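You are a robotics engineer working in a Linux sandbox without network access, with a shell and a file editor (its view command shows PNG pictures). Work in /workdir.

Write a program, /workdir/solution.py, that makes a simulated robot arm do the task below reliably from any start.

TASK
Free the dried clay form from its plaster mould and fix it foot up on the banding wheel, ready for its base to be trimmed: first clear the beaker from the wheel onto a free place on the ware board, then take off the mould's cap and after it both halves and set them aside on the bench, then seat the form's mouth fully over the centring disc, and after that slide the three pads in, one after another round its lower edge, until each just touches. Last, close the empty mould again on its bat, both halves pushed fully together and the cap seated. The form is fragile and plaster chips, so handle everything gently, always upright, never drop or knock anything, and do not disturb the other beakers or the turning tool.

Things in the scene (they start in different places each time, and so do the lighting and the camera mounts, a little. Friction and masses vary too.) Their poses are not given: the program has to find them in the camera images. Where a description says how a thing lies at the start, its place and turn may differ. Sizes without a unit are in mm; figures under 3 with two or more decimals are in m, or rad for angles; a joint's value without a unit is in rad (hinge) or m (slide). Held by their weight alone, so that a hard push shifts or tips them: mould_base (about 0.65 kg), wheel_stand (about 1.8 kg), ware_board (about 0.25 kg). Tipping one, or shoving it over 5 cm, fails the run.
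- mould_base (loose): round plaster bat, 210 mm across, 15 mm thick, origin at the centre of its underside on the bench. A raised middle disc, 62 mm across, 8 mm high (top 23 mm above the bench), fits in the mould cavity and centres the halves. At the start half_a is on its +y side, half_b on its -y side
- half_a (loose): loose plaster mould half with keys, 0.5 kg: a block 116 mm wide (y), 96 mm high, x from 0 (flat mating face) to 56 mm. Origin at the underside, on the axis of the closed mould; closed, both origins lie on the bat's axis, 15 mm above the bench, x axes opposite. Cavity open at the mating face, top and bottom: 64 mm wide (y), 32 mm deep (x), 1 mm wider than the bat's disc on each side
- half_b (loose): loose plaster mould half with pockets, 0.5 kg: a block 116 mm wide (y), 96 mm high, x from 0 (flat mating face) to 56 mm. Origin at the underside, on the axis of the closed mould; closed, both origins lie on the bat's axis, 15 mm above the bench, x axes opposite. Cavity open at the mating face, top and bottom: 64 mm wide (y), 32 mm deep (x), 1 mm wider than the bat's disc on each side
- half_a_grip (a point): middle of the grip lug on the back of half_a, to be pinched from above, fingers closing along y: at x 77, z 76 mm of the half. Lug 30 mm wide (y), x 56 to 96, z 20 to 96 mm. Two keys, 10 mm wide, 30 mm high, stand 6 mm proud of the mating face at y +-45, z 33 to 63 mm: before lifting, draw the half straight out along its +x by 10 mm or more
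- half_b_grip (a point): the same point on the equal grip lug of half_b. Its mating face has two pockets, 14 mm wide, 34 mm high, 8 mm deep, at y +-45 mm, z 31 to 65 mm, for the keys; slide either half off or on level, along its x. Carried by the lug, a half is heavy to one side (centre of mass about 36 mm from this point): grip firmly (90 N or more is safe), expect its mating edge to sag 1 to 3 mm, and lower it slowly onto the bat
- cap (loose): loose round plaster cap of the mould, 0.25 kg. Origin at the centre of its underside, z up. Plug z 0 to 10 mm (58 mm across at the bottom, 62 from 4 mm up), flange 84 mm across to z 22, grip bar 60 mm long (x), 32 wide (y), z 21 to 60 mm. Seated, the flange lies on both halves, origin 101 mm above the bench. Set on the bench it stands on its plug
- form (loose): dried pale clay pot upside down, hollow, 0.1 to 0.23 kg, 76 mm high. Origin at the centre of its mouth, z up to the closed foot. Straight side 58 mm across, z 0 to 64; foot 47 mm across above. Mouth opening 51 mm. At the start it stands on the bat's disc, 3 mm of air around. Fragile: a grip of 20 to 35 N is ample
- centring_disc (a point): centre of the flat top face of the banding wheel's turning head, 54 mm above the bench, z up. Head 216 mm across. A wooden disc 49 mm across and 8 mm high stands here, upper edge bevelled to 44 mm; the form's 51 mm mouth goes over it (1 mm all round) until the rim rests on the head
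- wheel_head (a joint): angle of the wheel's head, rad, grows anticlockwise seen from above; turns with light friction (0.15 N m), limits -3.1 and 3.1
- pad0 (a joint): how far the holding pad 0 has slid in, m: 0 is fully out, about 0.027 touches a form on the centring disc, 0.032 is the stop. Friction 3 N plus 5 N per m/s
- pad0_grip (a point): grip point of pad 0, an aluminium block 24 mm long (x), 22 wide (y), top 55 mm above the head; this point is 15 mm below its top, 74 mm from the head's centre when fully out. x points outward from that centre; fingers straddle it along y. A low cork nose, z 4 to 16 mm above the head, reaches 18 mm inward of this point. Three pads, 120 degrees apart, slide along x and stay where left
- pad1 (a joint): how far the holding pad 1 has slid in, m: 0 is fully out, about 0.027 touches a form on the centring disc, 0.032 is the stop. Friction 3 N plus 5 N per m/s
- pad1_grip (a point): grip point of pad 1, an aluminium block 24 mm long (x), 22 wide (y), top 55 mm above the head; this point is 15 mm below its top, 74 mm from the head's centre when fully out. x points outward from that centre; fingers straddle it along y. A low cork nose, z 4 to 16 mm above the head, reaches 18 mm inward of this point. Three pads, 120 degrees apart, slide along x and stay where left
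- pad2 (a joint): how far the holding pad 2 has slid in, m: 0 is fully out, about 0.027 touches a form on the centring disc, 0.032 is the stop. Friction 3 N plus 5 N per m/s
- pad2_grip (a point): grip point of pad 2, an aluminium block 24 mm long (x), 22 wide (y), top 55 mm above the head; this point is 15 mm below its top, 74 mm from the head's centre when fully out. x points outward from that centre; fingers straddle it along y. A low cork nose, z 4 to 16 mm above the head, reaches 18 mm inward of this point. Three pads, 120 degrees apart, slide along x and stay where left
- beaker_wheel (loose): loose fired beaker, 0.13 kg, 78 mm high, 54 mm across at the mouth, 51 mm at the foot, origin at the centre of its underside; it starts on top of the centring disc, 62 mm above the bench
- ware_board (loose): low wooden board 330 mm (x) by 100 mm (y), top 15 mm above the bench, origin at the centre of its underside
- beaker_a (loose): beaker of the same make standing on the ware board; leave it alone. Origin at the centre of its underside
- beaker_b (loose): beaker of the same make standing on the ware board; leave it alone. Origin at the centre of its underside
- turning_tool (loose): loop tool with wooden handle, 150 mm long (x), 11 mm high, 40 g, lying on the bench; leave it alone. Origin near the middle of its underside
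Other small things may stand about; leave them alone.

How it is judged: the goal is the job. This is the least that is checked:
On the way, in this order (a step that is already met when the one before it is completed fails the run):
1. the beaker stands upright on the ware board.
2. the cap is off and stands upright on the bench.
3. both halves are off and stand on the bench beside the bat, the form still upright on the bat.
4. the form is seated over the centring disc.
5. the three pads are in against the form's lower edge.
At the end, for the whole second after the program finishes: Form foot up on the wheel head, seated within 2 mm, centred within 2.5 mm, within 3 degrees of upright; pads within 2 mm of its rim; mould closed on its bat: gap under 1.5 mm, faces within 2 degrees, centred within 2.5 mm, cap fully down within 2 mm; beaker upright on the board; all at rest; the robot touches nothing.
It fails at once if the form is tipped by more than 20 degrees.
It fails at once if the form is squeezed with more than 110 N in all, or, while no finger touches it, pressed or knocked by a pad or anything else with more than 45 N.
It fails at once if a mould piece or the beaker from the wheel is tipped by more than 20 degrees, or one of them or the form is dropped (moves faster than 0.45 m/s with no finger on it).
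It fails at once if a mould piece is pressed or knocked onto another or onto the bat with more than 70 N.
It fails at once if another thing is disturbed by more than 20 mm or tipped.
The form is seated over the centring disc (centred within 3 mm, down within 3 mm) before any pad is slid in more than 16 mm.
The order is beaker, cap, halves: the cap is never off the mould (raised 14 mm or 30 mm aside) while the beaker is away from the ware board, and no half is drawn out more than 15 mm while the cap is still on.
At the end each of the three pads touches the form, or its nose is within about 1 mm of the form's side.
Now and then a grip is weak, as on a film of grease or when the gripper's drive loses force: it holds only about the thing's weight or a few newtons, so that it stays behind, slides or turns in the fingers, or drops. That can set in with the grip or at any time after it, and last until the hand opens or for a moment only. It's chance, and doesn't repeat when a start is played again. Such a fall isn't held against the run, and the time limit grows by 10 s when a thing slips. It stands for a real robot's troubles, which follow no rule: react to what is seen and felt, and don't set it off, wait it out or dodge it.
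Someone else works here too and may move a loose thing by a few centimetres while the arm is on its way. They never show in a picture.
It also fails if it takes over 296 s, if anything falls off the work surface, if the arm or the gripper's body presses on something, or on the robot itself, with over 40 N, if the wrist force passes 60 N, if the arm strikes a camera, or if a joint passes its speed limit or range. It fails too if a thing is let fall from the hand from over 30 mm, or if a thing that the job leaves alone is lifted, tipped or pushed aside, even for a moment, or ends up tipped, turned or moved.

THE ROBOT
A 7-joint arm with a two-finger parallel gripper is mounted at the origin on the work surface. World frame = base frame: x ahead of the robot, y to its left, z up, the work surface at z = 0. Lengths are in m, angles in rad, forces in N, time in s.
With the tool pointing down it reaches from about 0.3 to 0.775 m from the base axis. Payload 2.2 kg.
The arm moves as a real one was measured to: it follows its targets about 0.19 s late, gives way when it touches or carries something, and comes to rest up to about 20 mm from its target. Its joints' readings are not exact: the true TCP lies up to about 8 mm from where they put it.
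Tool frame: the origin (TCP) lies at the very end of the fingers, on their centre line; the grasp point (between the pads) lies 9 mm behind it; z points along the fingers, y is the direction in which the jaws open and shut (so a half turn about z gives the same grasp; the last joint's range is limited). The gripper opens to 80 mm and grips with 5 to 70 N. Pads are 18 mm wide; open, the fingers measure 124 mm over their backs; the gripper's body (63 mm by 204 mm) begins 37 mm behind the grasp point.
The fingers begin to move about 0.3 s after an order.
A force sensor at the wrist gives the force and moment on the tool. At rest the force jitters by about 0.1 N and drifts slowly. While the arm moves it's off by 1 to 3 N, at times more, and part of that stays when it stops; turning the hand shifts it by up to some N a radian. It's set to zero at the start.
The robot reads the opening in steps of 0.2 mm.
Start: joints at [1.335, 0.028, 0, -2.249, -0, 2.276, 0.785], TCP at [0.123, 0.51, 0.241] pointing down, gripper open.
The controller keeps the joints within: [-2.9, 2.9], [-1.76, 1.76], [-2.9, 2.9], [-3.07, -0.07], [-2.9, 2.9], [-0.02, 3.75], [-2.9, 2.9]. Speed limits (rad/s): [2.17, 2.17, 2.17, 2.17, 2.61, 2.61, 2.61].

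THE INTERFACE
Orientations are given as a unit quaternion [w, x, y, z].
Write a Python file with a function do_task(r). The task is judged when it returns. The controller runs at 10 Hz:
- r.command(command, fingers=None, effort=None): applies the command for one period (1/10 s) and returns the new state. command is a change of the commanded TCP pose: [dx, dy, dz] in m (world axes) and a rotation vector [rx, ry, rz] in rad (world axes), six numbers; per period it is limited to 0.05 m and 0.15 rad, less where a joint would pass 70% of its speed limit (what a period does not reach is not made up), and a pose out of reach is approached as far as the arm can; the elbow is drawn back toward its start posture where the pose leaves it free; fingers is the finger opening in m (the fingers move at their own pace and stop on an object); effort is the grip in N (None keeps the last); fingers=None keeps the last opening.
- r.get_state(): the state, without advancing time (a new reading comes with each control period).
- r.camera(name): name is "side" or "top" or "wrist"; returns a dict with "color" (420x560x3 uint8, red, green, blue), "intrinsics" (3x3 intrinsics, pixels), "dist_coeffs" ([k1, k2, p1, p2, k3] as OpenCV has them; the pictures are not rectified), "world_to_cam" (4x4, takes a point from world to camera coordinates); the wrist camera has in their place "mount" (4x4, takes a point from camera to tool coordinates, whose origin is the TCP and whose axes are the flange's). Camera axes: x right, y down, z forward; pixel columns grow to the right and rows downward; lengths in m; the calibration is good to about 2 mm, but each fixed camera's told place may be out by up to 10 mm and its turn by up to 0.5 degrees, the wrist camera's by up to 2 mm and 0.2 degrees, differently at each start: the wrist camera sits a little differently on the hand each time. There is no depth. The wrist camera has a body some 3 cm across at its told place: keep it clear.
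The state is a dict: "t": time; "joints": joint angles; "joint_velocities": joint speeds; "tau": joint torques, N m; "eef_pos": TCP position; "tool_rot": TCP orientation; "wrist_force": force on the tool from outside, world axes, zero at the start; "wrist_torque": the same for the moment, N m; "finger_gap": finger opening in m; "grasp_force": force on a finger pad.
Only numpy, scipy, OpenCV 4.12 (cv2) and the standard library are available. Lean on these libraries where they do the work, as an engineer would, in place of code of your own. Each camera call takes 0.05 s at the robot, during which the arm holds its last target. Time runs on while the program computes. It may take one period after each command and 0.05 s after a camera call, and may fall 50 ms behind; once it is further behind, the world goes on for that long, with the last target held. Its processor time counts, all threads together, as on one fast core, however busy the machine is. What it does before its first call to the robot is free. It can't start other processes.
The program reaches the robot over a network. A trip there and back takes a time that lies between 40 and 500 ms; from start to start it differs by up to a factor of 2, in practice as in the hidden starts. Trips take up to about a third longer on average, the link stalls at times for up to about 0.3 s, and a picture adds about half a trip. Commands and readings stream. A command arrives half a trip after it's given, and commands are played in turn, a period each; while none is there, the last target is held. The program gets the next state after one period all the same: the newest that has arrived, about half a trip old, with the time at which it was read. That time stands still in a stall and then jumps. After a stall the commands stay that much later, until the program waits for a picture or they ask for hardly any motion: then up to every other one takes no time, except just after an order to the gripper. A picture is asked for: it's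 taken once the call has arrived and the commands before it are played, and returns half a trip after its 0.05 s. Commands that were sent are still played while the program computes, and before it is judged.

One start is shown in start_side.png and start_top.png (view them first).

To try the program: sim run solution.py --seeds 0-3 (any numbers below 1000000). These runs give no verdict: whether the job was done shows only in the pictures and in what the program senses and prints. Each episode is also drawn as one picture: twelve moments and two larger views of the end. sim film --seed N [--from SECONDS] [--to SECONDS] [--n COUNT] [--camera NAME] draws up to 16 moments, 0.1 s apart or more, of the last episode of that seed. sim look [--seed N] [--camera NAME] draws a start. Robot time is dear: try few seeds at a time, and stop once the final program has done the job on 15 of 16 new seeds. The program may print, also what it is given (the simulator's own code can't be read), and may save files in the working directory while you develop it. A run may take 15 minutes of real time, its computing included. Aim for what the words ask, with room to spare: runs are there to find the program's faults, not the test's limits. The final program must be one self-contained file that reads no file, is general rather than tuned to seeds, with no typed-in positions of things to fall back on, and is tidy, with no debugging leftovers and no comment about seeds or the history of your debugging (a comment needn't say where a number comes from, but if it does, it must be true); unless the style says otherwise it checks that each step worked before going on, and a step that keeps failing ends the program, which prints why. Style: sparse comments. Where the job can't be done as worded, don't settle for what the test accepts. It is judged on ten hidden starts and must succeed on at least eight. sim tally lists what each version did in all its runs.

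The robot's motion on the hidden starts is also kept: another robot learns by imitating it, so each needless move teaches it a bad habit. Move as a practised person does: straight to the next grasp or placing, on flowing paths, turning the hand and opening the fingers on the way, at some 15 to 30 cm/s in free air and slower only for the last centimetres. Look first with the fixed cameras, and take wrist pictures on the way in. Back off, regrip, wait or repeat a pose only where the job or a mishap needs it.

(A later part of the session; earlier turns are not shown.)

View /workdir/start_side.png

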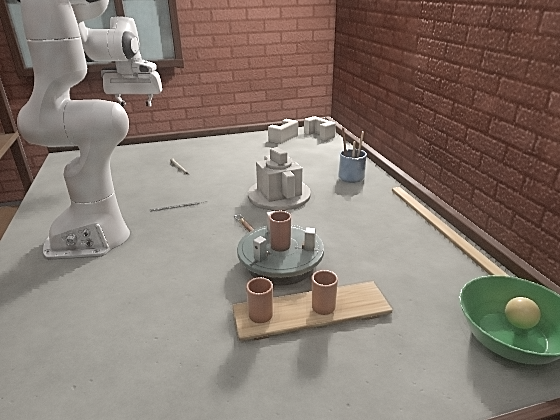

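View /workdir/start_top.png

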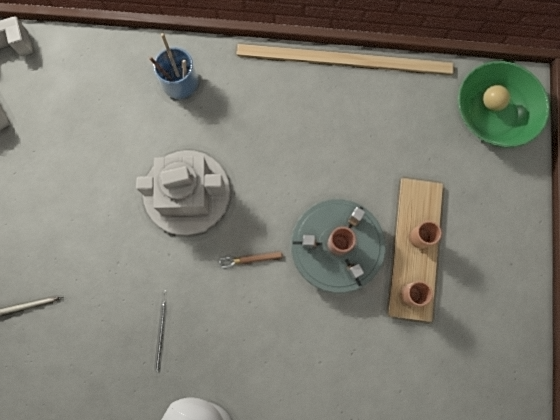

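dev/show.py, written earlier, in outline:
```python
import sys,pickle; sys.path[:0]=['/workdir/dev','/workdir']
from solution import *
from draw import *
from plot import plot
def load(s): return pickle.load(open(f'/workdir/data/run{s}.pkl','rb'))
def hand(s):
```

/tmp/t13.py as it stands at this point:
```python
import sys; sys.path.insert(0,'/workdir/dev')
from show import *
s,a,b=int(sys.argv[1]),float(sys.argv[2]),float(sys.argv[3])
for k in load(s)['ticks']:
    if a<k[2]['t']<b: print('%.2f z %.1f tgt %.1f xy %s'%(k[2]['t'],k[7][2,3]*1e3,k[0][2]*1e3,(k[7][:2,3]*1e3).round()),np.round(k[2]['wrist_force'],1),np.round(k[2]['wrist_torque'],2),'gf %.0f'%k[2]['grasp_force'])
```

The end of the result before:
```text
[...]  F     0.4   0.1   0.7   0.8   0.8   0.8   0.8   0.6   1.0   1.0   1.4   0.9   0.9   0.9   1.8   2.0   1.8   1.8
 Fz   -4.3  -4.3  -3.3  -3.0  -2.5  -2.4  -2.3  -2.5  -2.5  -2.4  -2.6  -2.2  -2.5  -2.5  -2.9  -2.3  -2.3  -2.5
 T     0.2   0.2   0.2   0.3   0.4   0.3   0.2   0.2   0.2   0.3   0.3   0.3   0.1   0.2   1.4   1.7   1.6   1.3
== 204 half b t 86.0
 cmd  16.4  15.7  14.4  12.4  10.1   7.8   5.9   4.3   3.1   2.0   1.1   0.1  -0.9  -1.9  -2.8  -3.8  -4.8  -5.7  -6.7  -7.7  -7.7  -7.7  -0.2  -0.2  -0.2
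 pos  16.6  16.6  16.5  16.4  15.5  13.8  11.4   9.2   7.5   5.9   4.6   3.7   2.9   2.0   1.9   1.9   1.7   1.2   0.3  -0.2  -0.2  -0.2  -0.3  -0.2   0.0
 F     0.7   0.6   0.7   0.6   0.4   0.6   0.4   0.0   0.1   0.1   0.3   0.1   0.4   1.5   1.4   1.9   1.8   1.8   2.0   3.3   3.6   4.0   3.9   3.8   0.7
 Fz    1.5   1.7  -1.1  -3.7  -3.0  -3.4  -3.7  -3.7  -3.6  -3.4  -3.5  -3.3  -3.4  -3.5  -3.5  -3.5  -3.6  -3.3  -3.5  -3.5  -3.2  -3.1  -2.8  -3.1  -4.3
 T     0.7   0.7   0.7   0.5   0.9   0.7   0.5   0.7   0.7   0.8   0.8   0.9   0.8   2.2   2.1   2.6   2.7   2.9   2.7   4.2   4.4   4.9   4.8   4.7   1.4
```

```bash
cd /workdir && python3 dev/show.py 210 ev 44 66 | cut -c1-170; python3 dev/show.py 210 v 27; cp /tmp/m.png /tmp/m1.png; sim film --seed 209 --from 81 --to 95.4 --n 16 --camera wrist
```

View /tmp/m1.png

```text
44.3 VIEW 12 v=[ 1.  3. -0.  4.  3. -0.]
44.3   fit form 0.78 [553.4 -277.0 137.2 | -0.58 0.36 39.5] d=[0.1 0.2 0.6 | -0.46 0.58 -0.0]
44.3   fit_from form 0.78 [553.4 -277.0 137.2 | -0.58 0.36 39.5] d=[-0.0 0.0 -0.0 | 0.00 -0.00 0.0]
44.3 measure_in_hand -> [1.1 0.1 -41.1 | 0.02 0.74 0.0] gap 58.4
44.3   find wheel 0.50 [553.6 -273.5 1.7 | 0.15 0.28 -19.5] d=[0.9 2.7 -0.8 | 0.15 0.28 1.0]
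44.3   fit wheel 0.58 [553.6 -273.5 1.8 | 0.34 0.38 -19.5] d=[0.0 0.0 0.1 | 0.19 0.10 -0.1]
44.3   misread [0.09 0.27 0.23]
45.9 VIEW 13 v=[ 2.  2.  1.  2. -5.  2.]
45.9   fit form 0.82 [553.5 -274.0 73.6 | -0.05 0.14 39.4] d=[0.1 0.0 0.3 | -0.09 0.12 -0.0]
45.9   fit_from form 0.82 [553.5 -274.0 73.6 | -0.05 0.14 39.4] d=[0.0 0.0 0.0 | -0.00 0.00 -0.0]
45.9 measure_in_hand -> [1.2 0.1 -40.7 | 0.03 0.89 -0.0] gap 58.4
45.9   find wheel 0.44 [555.3 -273.4 1.8 | -0.09 0.06 -18.4] d=[1.4 0.3 0.0 | -0.09 0.06 1.2]
45.9   fit wheel 0.57 [555.2 -273.4 1.8 | -0.18 0.12 -18.3] d=[-0.0 -0.0 0.0 | -0.09 0.07 0.1]
45.9   misread [0.14 0.27 0.23]
47.3 touch_down -> 2.5 mm
48.0 VIEW 14 v=[-2. -5.  0. -1. -1. -3.]
48.0   find wheel 0.35 [555.5 -273.4 1.8 | -0.02 0.01 -18.3] d=[0.2 -0.0 0.0 | -0.02 0.01 0.0]
48.0   fit wheel 0.59 [555.5 -273.4 1.8 | -0.05 0.01 -18.3] d=[-0.0 -0.1 0.0 | -0.03 -0.00 0.0]
48.0   misread [0.15 0.27 0.23]
48.0   fit_from form 0.77 [555.7 -272.7 57.8 | -0.64 0.31 39.5] d=[-0.7 -0.1 -0.6 | -0.75 0.40 -0.0]
48.0 CHECK form_is_seated form [-0.   0.8 55.9] tilt 0.7
51.8 CHECK pad 2 from 3.0: short -3.6 lat 1.4 z -0.3
55.5 CHECK pad 1 from 1.8: short 2.7 lat 2.0 z -0.6
59.3 CHECK pad 0 from 4.4: short 1.2 lat 1.8 z -1.8
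63.3 VIEW 15 v=[ 2. -3. -0. -2.  5. -7.]
63.3   find half a 0.70 [612.9 196.8 4.2 | -0.55 -0.29 94.7] d=[0.0 -1.0 -0.7 | -0.55 -0.29 -0.3]
63.3   fit half a 0.70 [613.0 196.7 4.4 | -0.70 -0.35 94.8] d=[0.1 -0.1 0.2 | -0.15 -0.07 0.1]
65.0 pick -> [-75.7 0.0 -66.0 | 0.00 0.00 0.0] gap 29.7
picture: /workdir/pics/part_4_209.png
```

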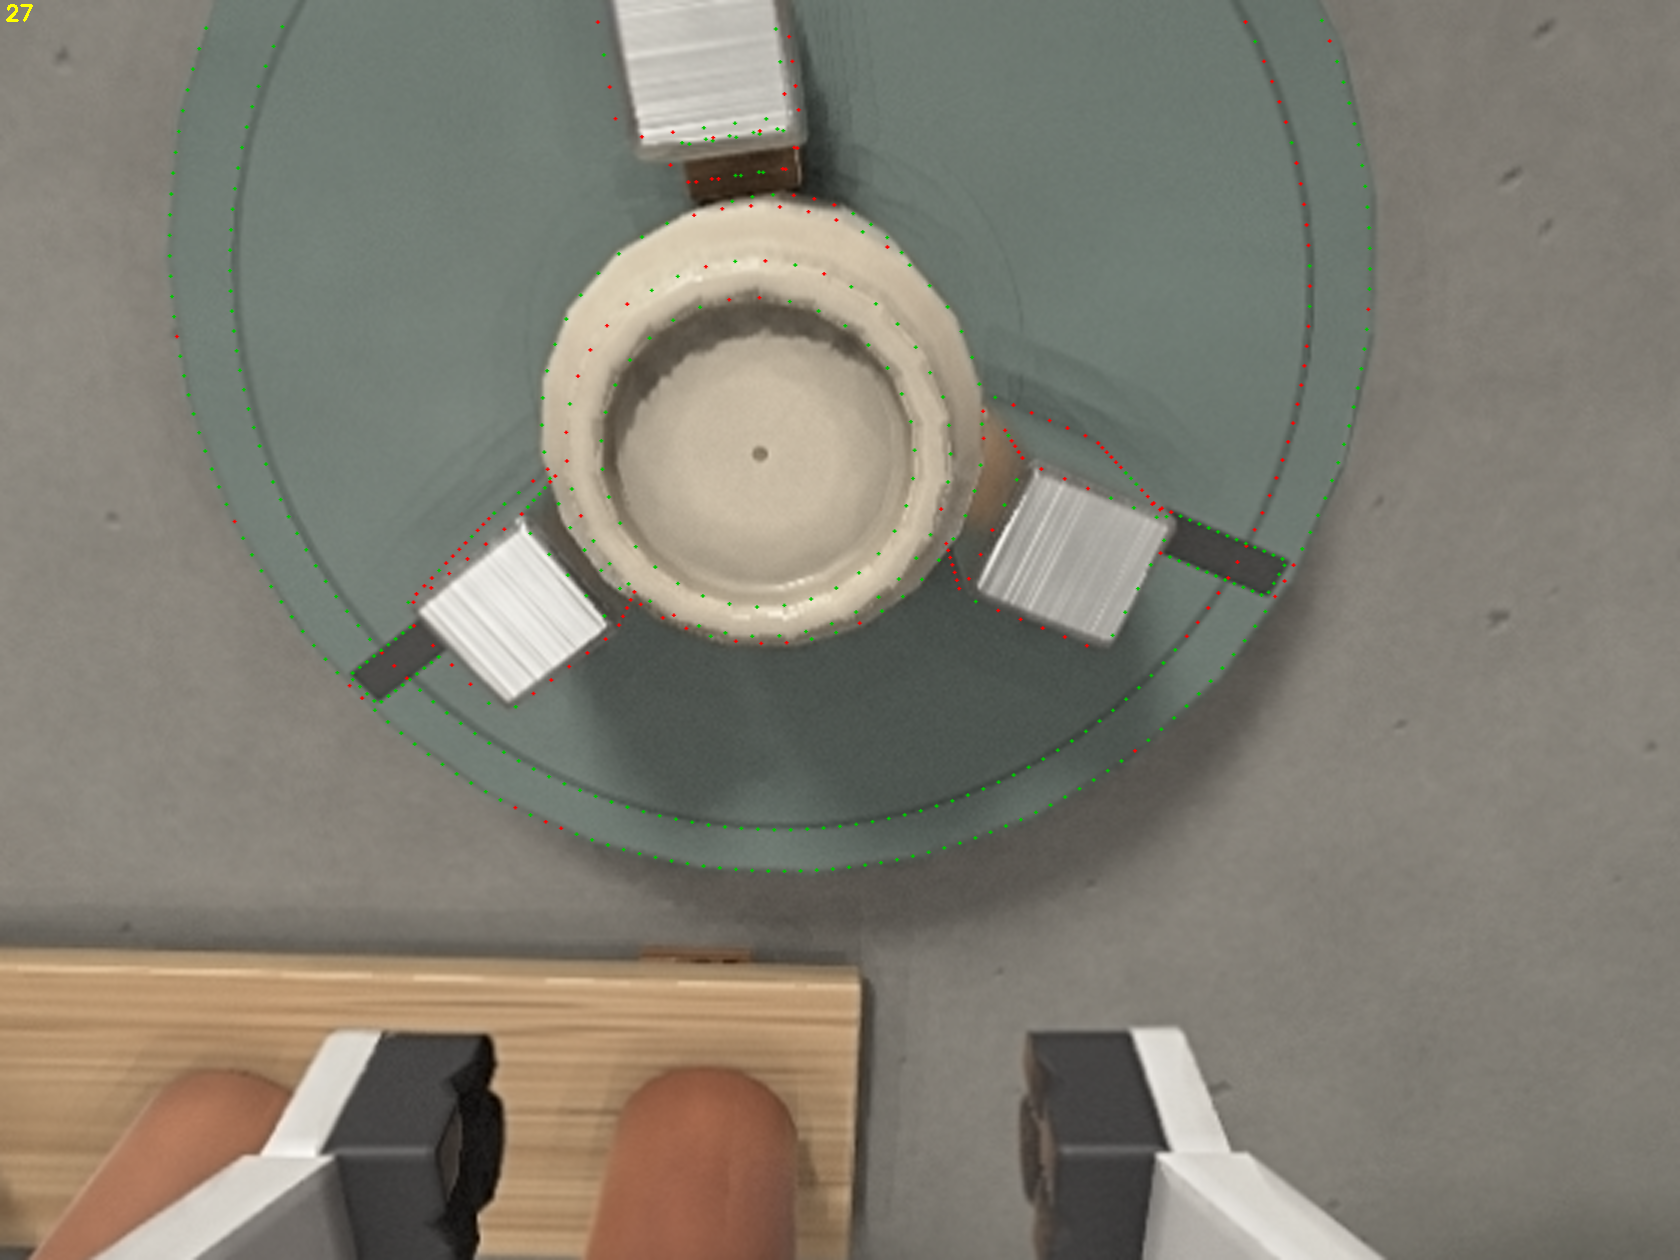

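View /workdir/pics/part_4_209.png

```bash
cd /workdir && for s in 100 101 102 103 104 105 10 20 210 204; do echo -n "$s: "; python3 dev/show.py $s ev | grep -B14 "form_is_seated" | grep -E "touch_down|form_is" | tr '\n' ' '; echo; done; python3 /tmp/t13.py 210 45.9 48.6; python3 dev/show.py 210 v 20 21 22 24; cp /tmp/m.png /tmp/m1.png
```

View /tmp/m1.png

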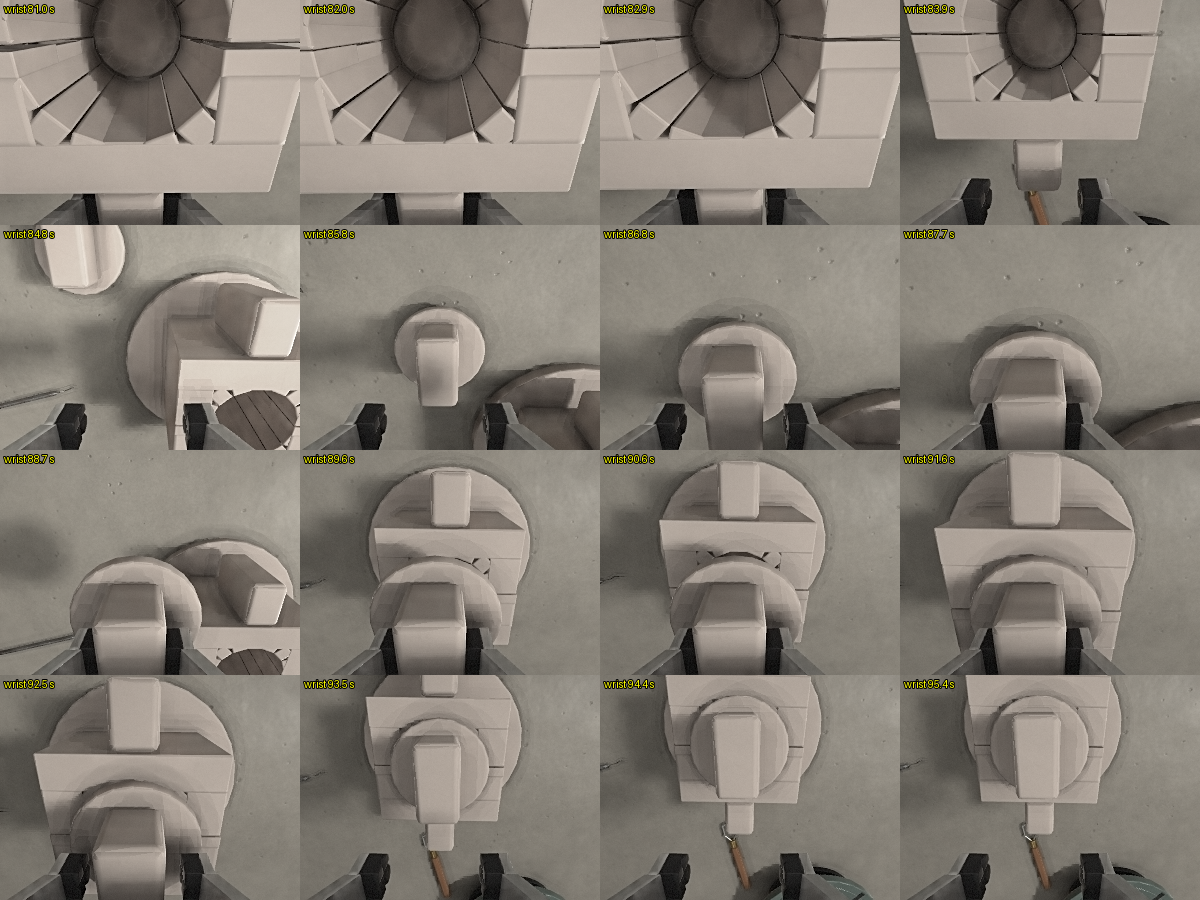

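```text
100: 46.1 touch_down -> 1.6 mm 46.8 CHECK form_is_seated form [ 0.1 -0.3 55.4] tilt 0.7 
101: 50.4 touch_down -> 2.4 mm 51.0 CHECK form_is_seated form [-0.5 -0.1 56.2] tilt 0.3 
102: 57.6 touch_down -> 1.5 mm 58.3 CHECK form_is_seated form [ 0.1 -0.2 55.3] tilt 0.2 
103: 53.5 touch_down -> 1.3 mm 54.2 CHECK form_is_seated form [ 0.4  0.3 55.2] tilt 0.4 
104: 45.1 touch_down -> 1.3 mm 45.8 CHECK form_is_seated form [ 0.2  0.  55.3] tilt 0.2 
105: 52.0 touch_down -> 1.4 mm 52.6 CHECK form_is_seated form [ 0.1 -0.2 55.2] tilt 0.4 
10: 52.2 touch_down -> 2.3 mm 52.8 CHECK form_is_seated form [ 0.4 -0.4 56.1] tilt 0.3 
20: 59.2 touch_down -> 1.1 mm 59.9 CHECK form_is_seated form [ 1.2 -0.8 55.1] tilt 0.3 
210: 47.3 touch_down -> 2.5 mm 48.0 CHECK form_is_seated form [-0.   0.8 55.9] tilt 0.7 
204: 48.7 touch_down -> 1.2 mm 49.4 CHECK form_is_seated form [ 1.3 -0.4 55.1] tilt 0.4 
46.08 z 114.3 tgt 114.5 xy [ 552. -275.] [ 0.1 -0.7 -1.1] [-0.04  0.06  0.03] gf 28
46.17 z 114.3 tgt 113.3 xy [ 552. -275.] [-0.  -0.6 -1.2] [-0.02  0.06  0.02] gf 28
46.27 z 114.3 tgt 111.0 xy [ 552. -275.] [-0.1 -0.5 -1.1] [-0.04  0.06  0.04] gf 28
46.37 z 113.8 tgt 108.0 xy [ 553. -275.] [ 0.1 -0.5 -1.1] [-0.03  0.06  0.03] gf 28
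46.46 z 112.5 tgt 105.3 xy [ 554. -275.] [ 0.2 -0.3 -1.3] [-0.03  0.05  0.03] gf 28
46.57 z 109.8 tgt 103.2 xy [ 554. -275.] [ 0.7 -0.8 -1.2] [-0.05  0.06  0.01] gf 28
46.67 z 106.9 tgt 101.6 xy [ 555. -275.] [ 0.4 -0.7 -1.5] [-0.02  0.07  0.02] gf 28
46.77 z 104.2 tgt 100.1 xy [ 555. -275.] [ 0.5 -0.1 -0.7] [0.09 0.08 0.03] gf 28
46.88 z 102.5 tgt 98.5 xy [ 554. -274.] [-0.   0.3 -0.9] [0.11 0.07 0.02] gf 28
46.96 z 101.3 tgt 97.0 xy [ 555. -274.] [ 0.2 -0.1 -1.3] [0.02 0.06 0.02] gf 28
47.07 z 99.5 tgt 95.4 xy [ 554. -274.] [ 0.8 -0.6 -1.6] [0.05 0.04 0.04] gf 28
47.17 z 99.0 tgt 93.9 xy [ 555. -274.] [-0.2  0.3  1. ] [0.11 0.17 0.03] gf 28
47.27 z 99.0 tgt 92.3 xy [ 555. -274.] [-0.5  0.7  2. ] [0.22 0.25 0.03] gf 28
47.37 z 98.9 tgt 99.0 xy [ 555. -274.] [-0.9  0.8  2.3] [0.22 0.29 0.01] gf 28
47.48 z 98.9 tgt 99.0 xy [ 555. -274.] [-1.   1.1  3.3] [0.29 0.34 0.01] gf 28
47.58 z 98.8 tgt 99.0 xy [ 555. -274.] [-1.   0.8  3.9] [0.21 0.28 0.01] gf 28
47.67 z 98.9 tgt 99.0 xy [ 555. -274.] [-0.6  0.5  1.3] [0.17 0.27 0.02] gf 28
48.14 z 98.8 tgt 99.3 xy [ 554. -275.] [ 0.2 -0.4  0.3] [-0.    0.07  0.02] gf 0
48.25 z 98.8 tgt 100.9 xy [ 554. -275.] [ 0.1 -0.2  0.4] [-0.03  0.07  0.03] gf 0
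48.36 z 99.1 tgt 105.4 xy [ 555. -274.] [ 0.1 -0.2  0. ] [-0.03  0.08  0.02] gf 0
48.46 z 100.4 tgt 113.4 xy [ 555. -274.] [ 0.1 -0.5 -0.2] [-0.01  0.06  0.02] gf 0
48.56 z 104.0 tgt 124.3 xy [ 555. -274.] [ 0.2 -0.2 -0.7] [-0.03  0.05  0.  ] gf 0
```

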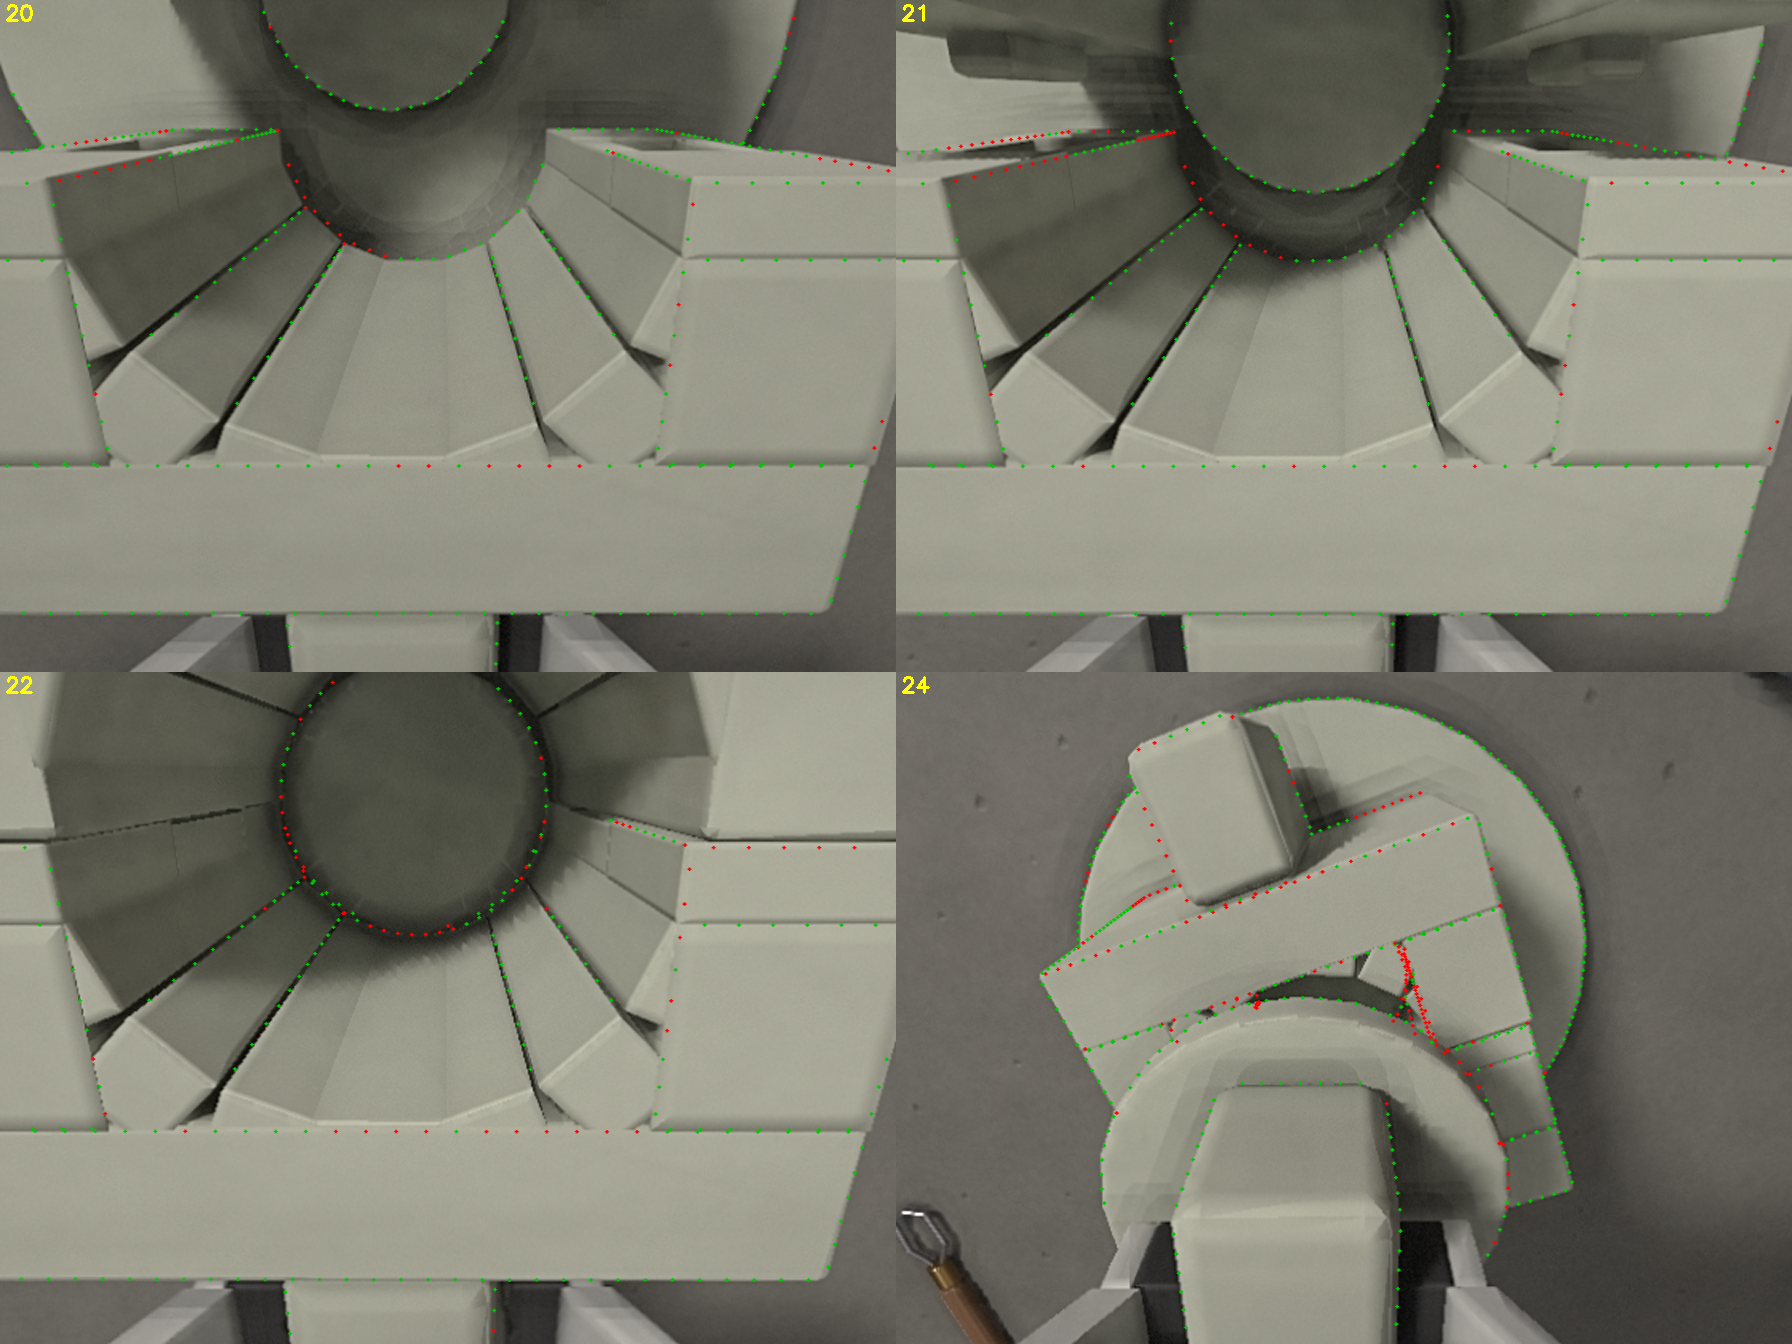

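```bash
cd /workdir && cat > /tmp/t21.py <<'E'
import sys,re; sys.path.insert(0,'/workdir/dev')
from show import *
ims=[]
for s in sys.argv[1:]:
    L=load(s);K=L['ticks']
    on=[i for i,k in enumerate(K) if abs(k[3]-0.6*4.9)<1e-6 and k[6]=='half b']
    j=on[-1]; i=j
    while i-1 in on: i-=1
    t=K[j][2]['t']
    ev=[e for tt,e in L['events'] if e.startswith('measure_in_hand') and tt<t][-1]
    n=[float(x) for x in re.findall(r'-?\d+\.\d+',ev)]
    ih=as_pose(np.r_[np.array(n[:3])*MM,np.radians(n[3:6])])
    def lean(T):
        H=T@ih; return -np.degrees(H[:3,2]@levelled(H)[:3,0])
    V=[v for v in L['views'] if v['t']>t][0]
    S,v,_=rebuild(V); b=S.halves[1]
    # rectified top face around seam
    xs=np.arange(-6,6.01,.1);ys=np.arange(-60,60.01,.1)
    P=np.stack(np.meshgrid(xs,ys,96,indexing='ij'),-1).reshape(-1,3)*MM
    px=v.pixels(apply(b.pose,P)).reshape(len(xs),len(ys),2).astype(np.float32)
    im=cv2.remap(v.image,px,None,cv2.INTER_CUBIC)
    g=im.mean(2); out=[]
    for sl in (slice(60,220),slice(980,1140)):
        p=g[:,sl].mean(1); base=np.median(p); out.append(np.clip(1-p/base,0,1)[30:90].sum()*.1)
    print(s,'inhand %.2f'%n[4],'lean',' '.join('%.2f'%lean(K[k][7]) for k in [i-1,*range(i+4,j+5,3)]),'dark mm',np.round(out,2))
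    im=im[...,::-1].copy();cv2.putText(im,s,(560,70),0,1,(0,255,255),2);ims.append(im)
cv2.imwrite('/tmp/m.png',np.vstack(ims))
E
python3 /tmp/t21.py 100 101 102 103 104 105 10 20 210 204 14 17 21 5 6
```

View /tmp/m.png

```text
100 inhand 0.82 lean 0.25 0.28 0.14 0.04 0.03 0.03 0.02 0.03 0.03 0.03 0.06 dark mm [ nan 0.41]
101 inhand 0.14 lean -0.04 -0.04 -0.04 -0.03 0.01 0.06 0.06 0.07 0.07 dark mm [ nan 0.55]
102 inhand 0.69 lean 0.13 0.10 0.10 0.07 0.05 0.05 0.05 0.05 0.05 dark mm [ nan 0.33]
103 inhand 0.74 lean 0.10 0.11 0.08 0.08 0.06 0.06 0.05 0.06 0.06 dark mm [ nan 0.55]
104 inhand 0.45 lean 0.07 0.09 0.09 0.07 0.05 0.06 0.06 0.06 0.07 dark mm [ nan 0.29]
105 inhand 0.54 lean 0.17 0.12 0.10 0.07 0.06 0.06 0.06 0.06 0.06 dark mm [ nan 0.36]
10 inhand -0.59 lean -0.15 -0.05 0.06 -0.03 -0.01 0.04 0.14 0.16 0.17 0.18 dark mm [ nan 0.35]
20 inhand 0.12 lean 0.03 0.06 0.02 0.01 0.01 0.11 0.11 0.14 0.18 dark mm [ nan 0.63]
210 inhand 1.18 lean 0.25 0.25 0.16 0.08 0.07 0.06 0.06 0.07 0.06 0.09 dark mm [ nan 0.42]
204 inhand 0.72 lean 0.20 0.17 0.10 0.06 0.04 0.04 0.04 0.04 0.05 dark mm [nan 0.3]
14 inhand 1.02 lean 0.32 0.31 0.29 0.15 0.07 0.06 0.05 0.06 0.06 0.06 dark mm [ nan 0.41]
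17 inhand -0.16 lean 0.12 0.08 0.05 0.07 0.04 0.09 0.16 0.15 0.19 0.13 dark mm [ nan 0.52]
21 inhand 0.44 lean -0.05 -0.01 -0.04 -0.03 -0.02 0.07 0.16 0.15 0.15 dark mm [ nan 0.48]
5 inhand 0.94 lean 0.48 0.40 0.24 0.10 0.04 0.05 0.04 0.05 0.06 dark mm [ nan 0.42]
6 inhand 4.37 lean 1.10 1.02 0.49 0.14 0.14 0.13 0.10 0.10 0.10 0.10 dark mm [1.08 0.36]
/tmp/t21.py:24: RuntimeWarning: invalid value encountered in divide
  p=g[:,sl].mean(1); base=np.median(p); out.append(np.clip(1-p/base,0,1)[30:90].sum()*.1)
/tmp/t21.py:24: RuntimeWarning: divide by zero encountered in divide
  p=g[:,sl].mean(1); base=np.median(p); out.append(np.clip(1-p/base,0,1)[30:90].sum()*.1)
```

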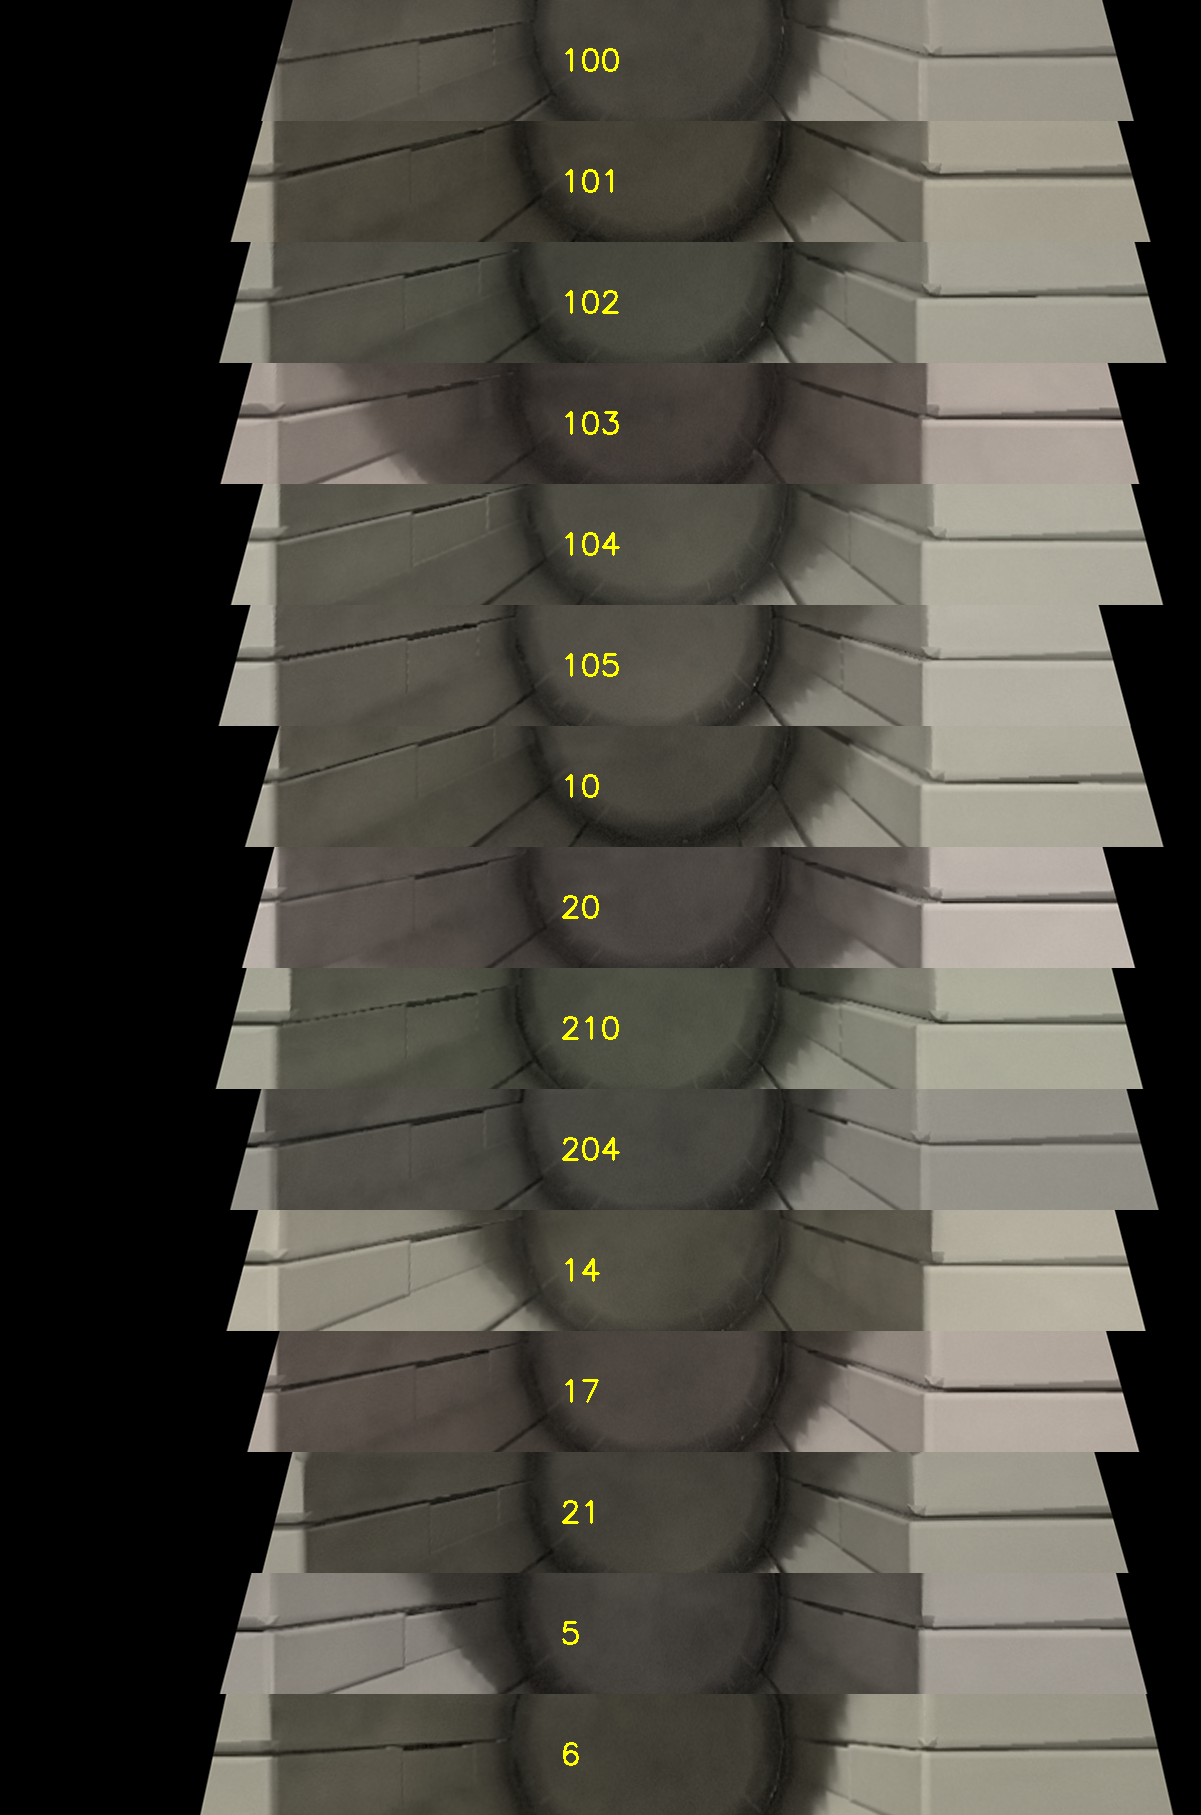

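```bash
cd /workdir && python3 dev/show.py 204 ev 30 41 | grep -v misread| cut -c1-150; echo; python3 dev/show.py 204 ev 62 78 | grep -v misread | cut -c1-150; sim film --seed 211 --from 22 --to 46 --n 16 --camera wrist
```

```text
31.2 VIEW 9 v=[-1. -0. -1. -1.  4.  9.]
31.2   find bat+half b 0.61 [543.1 76.7 2.7 | 0.03 -0.02 82.0] d=[-1.1 0.2 -0.0 | 0.03 -0.02 0.4]
31.2   fit bat+half b 0.69 [543.1 76.7 2.7 | 0.05 -0.02 82.0] d=[0.0 0.0 -0.0 | 0.01 -0.01 -0.0]
31.2   fit bat 0.75 [543.1 76.2 2.7 | 0.04 -0.02 82.0] d=[-0.1 -0.5 -0.0 | -0.00 -0.00 -0.0]
31.2   fit half b 0.67 [543.2 76.6 17.6 | 0.02 0.01 -98.1] d=[0.1 -0.1 -0.1 | 0.02 0.01 0.0]
31.2   find half b 0.69 [543.3 76.4 16.6 | 0.04 -0.11 -98.1] d=[0.1 -0.2 -1.0 | 0.04 -0.11 -0.0]
31.2   fit half b 0.68 [543.5 76.3 16.4 | 0.01 -0.24 -98.1] d=[0.2 -0.1 -0.1 | -0.04 -0.13 0.0]
33.0 pick -> [74.8 0.0 -66.7 | 0.00 0.00 -180.0] gap 29.7
35.6 touch_down -> 4.3 mm
35.9 VIEW 10 v=[ 1. -1.  1. -7. -2.  3.]
35.9   fit half b 0.73 [661.3 -48.9 3.6 | -2.56 0.26 -98.0] d=[-0.4 -2.3 -3.3 | -2.70 0.38 0.0]
35.9   fit_from half b 0.73 [661.3 -48.9 3.6 | -2.59 0.27 -98.0] d=[-0.0 -0.0 -0.0 | -0.03 0.00 -0.0]
35.9 measure_in_hand -> [72.5 0.1 -70.0 | -0.00 2.72 -179.9] gap 29.7
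35.9 PRINT Mishap: the half b has turned in the fingers.
36.1 VIEW 11 v=[-0.  1.  0.  0.  1.  1.]
36.1   fit half b 0.74 [661.5 -49.0 3.7 | -2.54 0.22 -98.0] d=[0.0 0.1 0.1 | 0.07 -0.03 0.0]
36.1   fit_from half b 0.74 [661.5 -49.0 3.7 | -2.54 0.22 -98.0] d=[0.0 -0.0 -0.0 | -0.00 0.00 0.0]
36.1 measure_in_hand -> [72.6 0.1 -69.9 | -0.02 2.65 -179.9] gap 29.7
37.3 VIEW 12 v=[ 2.  2.  1. -2. -3.  7.]
37.3   fit half b 0.74 [661.1 -48.9 3.6 | -0.11 -0.04 -98.0] d=[0.4 3.0 2.9 | 2.35 -0.36 0.0]
37.3   fit_from half b 0.74 [661.1 -48.8 3.6 | -0.06 -0.05 -98.0] d=[-0.0 0.0 -0.0 | 0.05 -0.01 0.0]
37.3 measure_in_hand -> [75.7 0.1 -67.0 | -0.05 0.27 -179.9] gap 30.0
38.0 VIEW 13 v=[-1.  1. -2.  1.  3.  1.]
38.0   fit_from half b 0.75 [661.6 -48.8 3.7 | -0.25 -0.28 -97.9] d=[0.3 -0.1 -0.0 | -0.25 -0.28 0.1]
38.0 CHECK is_aside half b [-107.4 -134.7    1. ] tilt 0.4
38.0 CHECK is_aside half b [-107.4 -134.7    1. ] tilt 0.4
40.4 VIEW 14 v=[ 1. -1.  0.  1. -2. -9.]
40.4   find bat+form 0.78 [543.6 77.1 2.6 | -0.22 0.03 82.0] d=[0.5 0.8 -0.0 | -0.22 0.03 0.0]
40.4   fit bat+form 0.78 [543.6 77.0 2.6 | -0.27 0.05 82.0] d=[0.0 -0.0 -0.0 | -0.05 0.02 -0.0]
40.4   find form 0.66 [543.6 77.8 25.2 | 0.07 0.09 82.0] d=[-0.1 0.1 -0.5 | 0.07 0.09 -0.0]
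40.4   fit form 0.65 [543.5 77.8 25.1 | 0.12 0.15 82.0] d=[-0.1 0.0 -0.0 | 0.04 0.06 0.0]

63.8 VIEW 18 v=[  1.   1.   1.   2.   9. -15.]
63.8   find half a 0.65 [558.4 211.9 3.1 | -0.44 -0.03 81.8] d=[-0.1 -1.1 -0.9 | -0.44 -0.03 0.0]
63.8   fit half a 0.67 [558.4 211.8 3.3 | -0.55 -0.02 81.8] d=[0.0 -0.1 0.2 | -0.12 0.00 0.0]
65.5 pick -> [-76.1 0.0 -66.6 | 0.00 0.00 0.0] gap 29.7
67.3 VIEW 19 v=[ 1.  0. -0.  1. -4.  3.]
67.3   fit half a 0.76 [549.0 113.4 38.7 | 0.11 -0.03 81.9] d=[0.2 1.0 -0.1 | 0.14 -0.02 0.0]
67.3   fit_from half a 0.75 [549.0 112.9 38.2 | -0.21 0.01 81.9] d=[-0.1 -0.5 -0.5 | -0.32 0.04 0.0]
67.3 measure_in_hand -> [-75.1 -0.1 -66.7 | -0.00 -0.14 0.0] gap 29.7
67.3   find bat 0.71 [544.5 77.4 2.6 | 0.01 0.01 82.0] d=[0.9 0.2 0.0 | 0.01 0.01 -0.0]
67.3   fit bat 0.71 [544.5 77.4 2.6 | 0.02 0.02 82.0] d=[0.0 0.0 0.0 | 0.01 0.01 -0.0]
68.3 touch_down -> 9.8 mm
68.5 VIEW 20 v=[ 0.  0. -0.  1.  1. -2.]
68.5   fit half a 0.54 [547.9 99.3 22.0 | 3.18 -0.52 81.8] d=[0.8 5.1 -5.3 | 3.13 -0.44 -0.0]
68.5   fit_from half a 0.70 [548.0 100.9 18.5 | 4.58 -0.71 81.8] d=[0.2 1.6 -3.5 | 1.40 -0.19 0.0]
68.5 measure_in_hand -> [-68.3 -0.0 -75.5 | 0.01 -4.71 0.0] gap 29.7
68.5 PRINT Mishap: the half a has turned in the fingers.
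68.8 VIEW 21 v=[-0. -1. -1.  0.  2. -4.]
68.8   fit half a 0.71 [548.1 101.2 18.3 | 5.05 -0.77 81.9] d=[-0.0 0.2 -0.3 | 0.47 -0.06 0.0]
68.8   fit_from half a 0.71 [548.1 101.2 18.3 | 5.05 -0.77 81.9] d=[0.0 0.0 0.0 | -0.00 -0.00 -0.0]
68.8 measure_in_hand -> [-68.1 0.0 -75.8 | 0.03 -5.19 0.0] gap 29.7
70.0 VIEW 22 v=[-0. -1.  0.  0.  0. -1.]
70.0   fit half a 0.43 [548.7 104.0 14.5 | 2.56 -0.36 81.8] d=[-0.7 -5.2 3.3 | -2.48 0.36 -0.0]
70.0   fit_from half a 0.76 [548.2 101.1 18.7 | -0.51 0.08 81.8] d=[-0.4 -2.9 4.2 | -3.07 0.44 -0.0]
70.0 measure_in_hand -> [-76.3 -0.0 -68.4 | 0.02 0.43 0.0] gap 30.0
70.7 VIEW 23 v=[ 1. -2. -0. -1. -1. -5.]
70.7   fit_from half a 0.74 [548.2 101.1 18.4 | -0.41 -0.02 81.9] d=[0.0 0.1 -0.2 | -0.41 -0.02 0.0]
72.1 VIEW 24 v=[ 0. -3. -2. -2.  3. -2.]
72.1   find half a 0.56 [548.0 100.2 17.4 | -0.29 -0.20 81.8] d=[-0.3 -0.9 -1.1 | -0.29 -0.20 -0.0]
72.1   fit half a 0.57 [548.1 100.0 17.5 | -0.45 -0.28 81.9] d=[0.2 -0.3 0.1 | -0.16 -0.09 0.0]
73.7 pick -> [-75.5 0.0 -66.1 | 0.00 0.00 0.0] gap 29.7
74.9 VIEW 25 v=[-1. -2. -1. -0.  1.  1.]
74.9   fit half a 0.70 [546.7 88.7 18.7 | -0.24 0.02 81.9] d=[0.2 1.3 0.9 | -0.23 0.04 -0.0]
74.9   fit_from half a 0.71 [546.7 88.7 19.0 | -0.41 0.04 81.9] d=[0.0 -0.0 0.2 | -0.16 0.02 -0.0]
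74.9 measure_in_hand -> [-74.1 -0.0 -65.2 | 0.01 0.24 -0.0] gap 29.7
74.9   find bat 0.77 [544.2 77.6 2.6 | -0.01 -0.02 82.0] d=[-0.3 0.2 0.0 | -0.01 -0.02 -0.0]
74.9   fit bat 0.77 [544.2 77.6 2.6 | -0.02 -0.04 82.0] d=[0.0 -0.0 0.0 | -0.01 -0.02 -0.0]
77.1 VIEW 26 v=[ 1. -3. -0. -1. -0. -6.]
77.1   find bat+half a 0.75 [544.0 77.9 2.6 | -0.08 0.04 82.1] d=[-0.2 0.3 0.0 | -0.08 0.04 0.1]
77.1   fit bat+half a 0.76 [544.0 77.8 2.6 | -0.15 0.07 82.1] d=[-0.0 -0.0 0.0 | -0.07 0.03 0.0]
77.1   fit bat 0.79 [544.0 77.8 2.6 | -0.12 0.06 82.1] d=[-0.0 -0.0 0.0 | 0.00 0.00 -0.0]
77.1   fit half a 0.62 [543.7 75.9 17.6 | -0.00 -0.00 81.9] d=[0.0 0.2 0.0 | -0.00 -0.00 -0.0]
picture: /workdir/pics/part_5_211.png
```

View /workdir/pics/part_5_211.png

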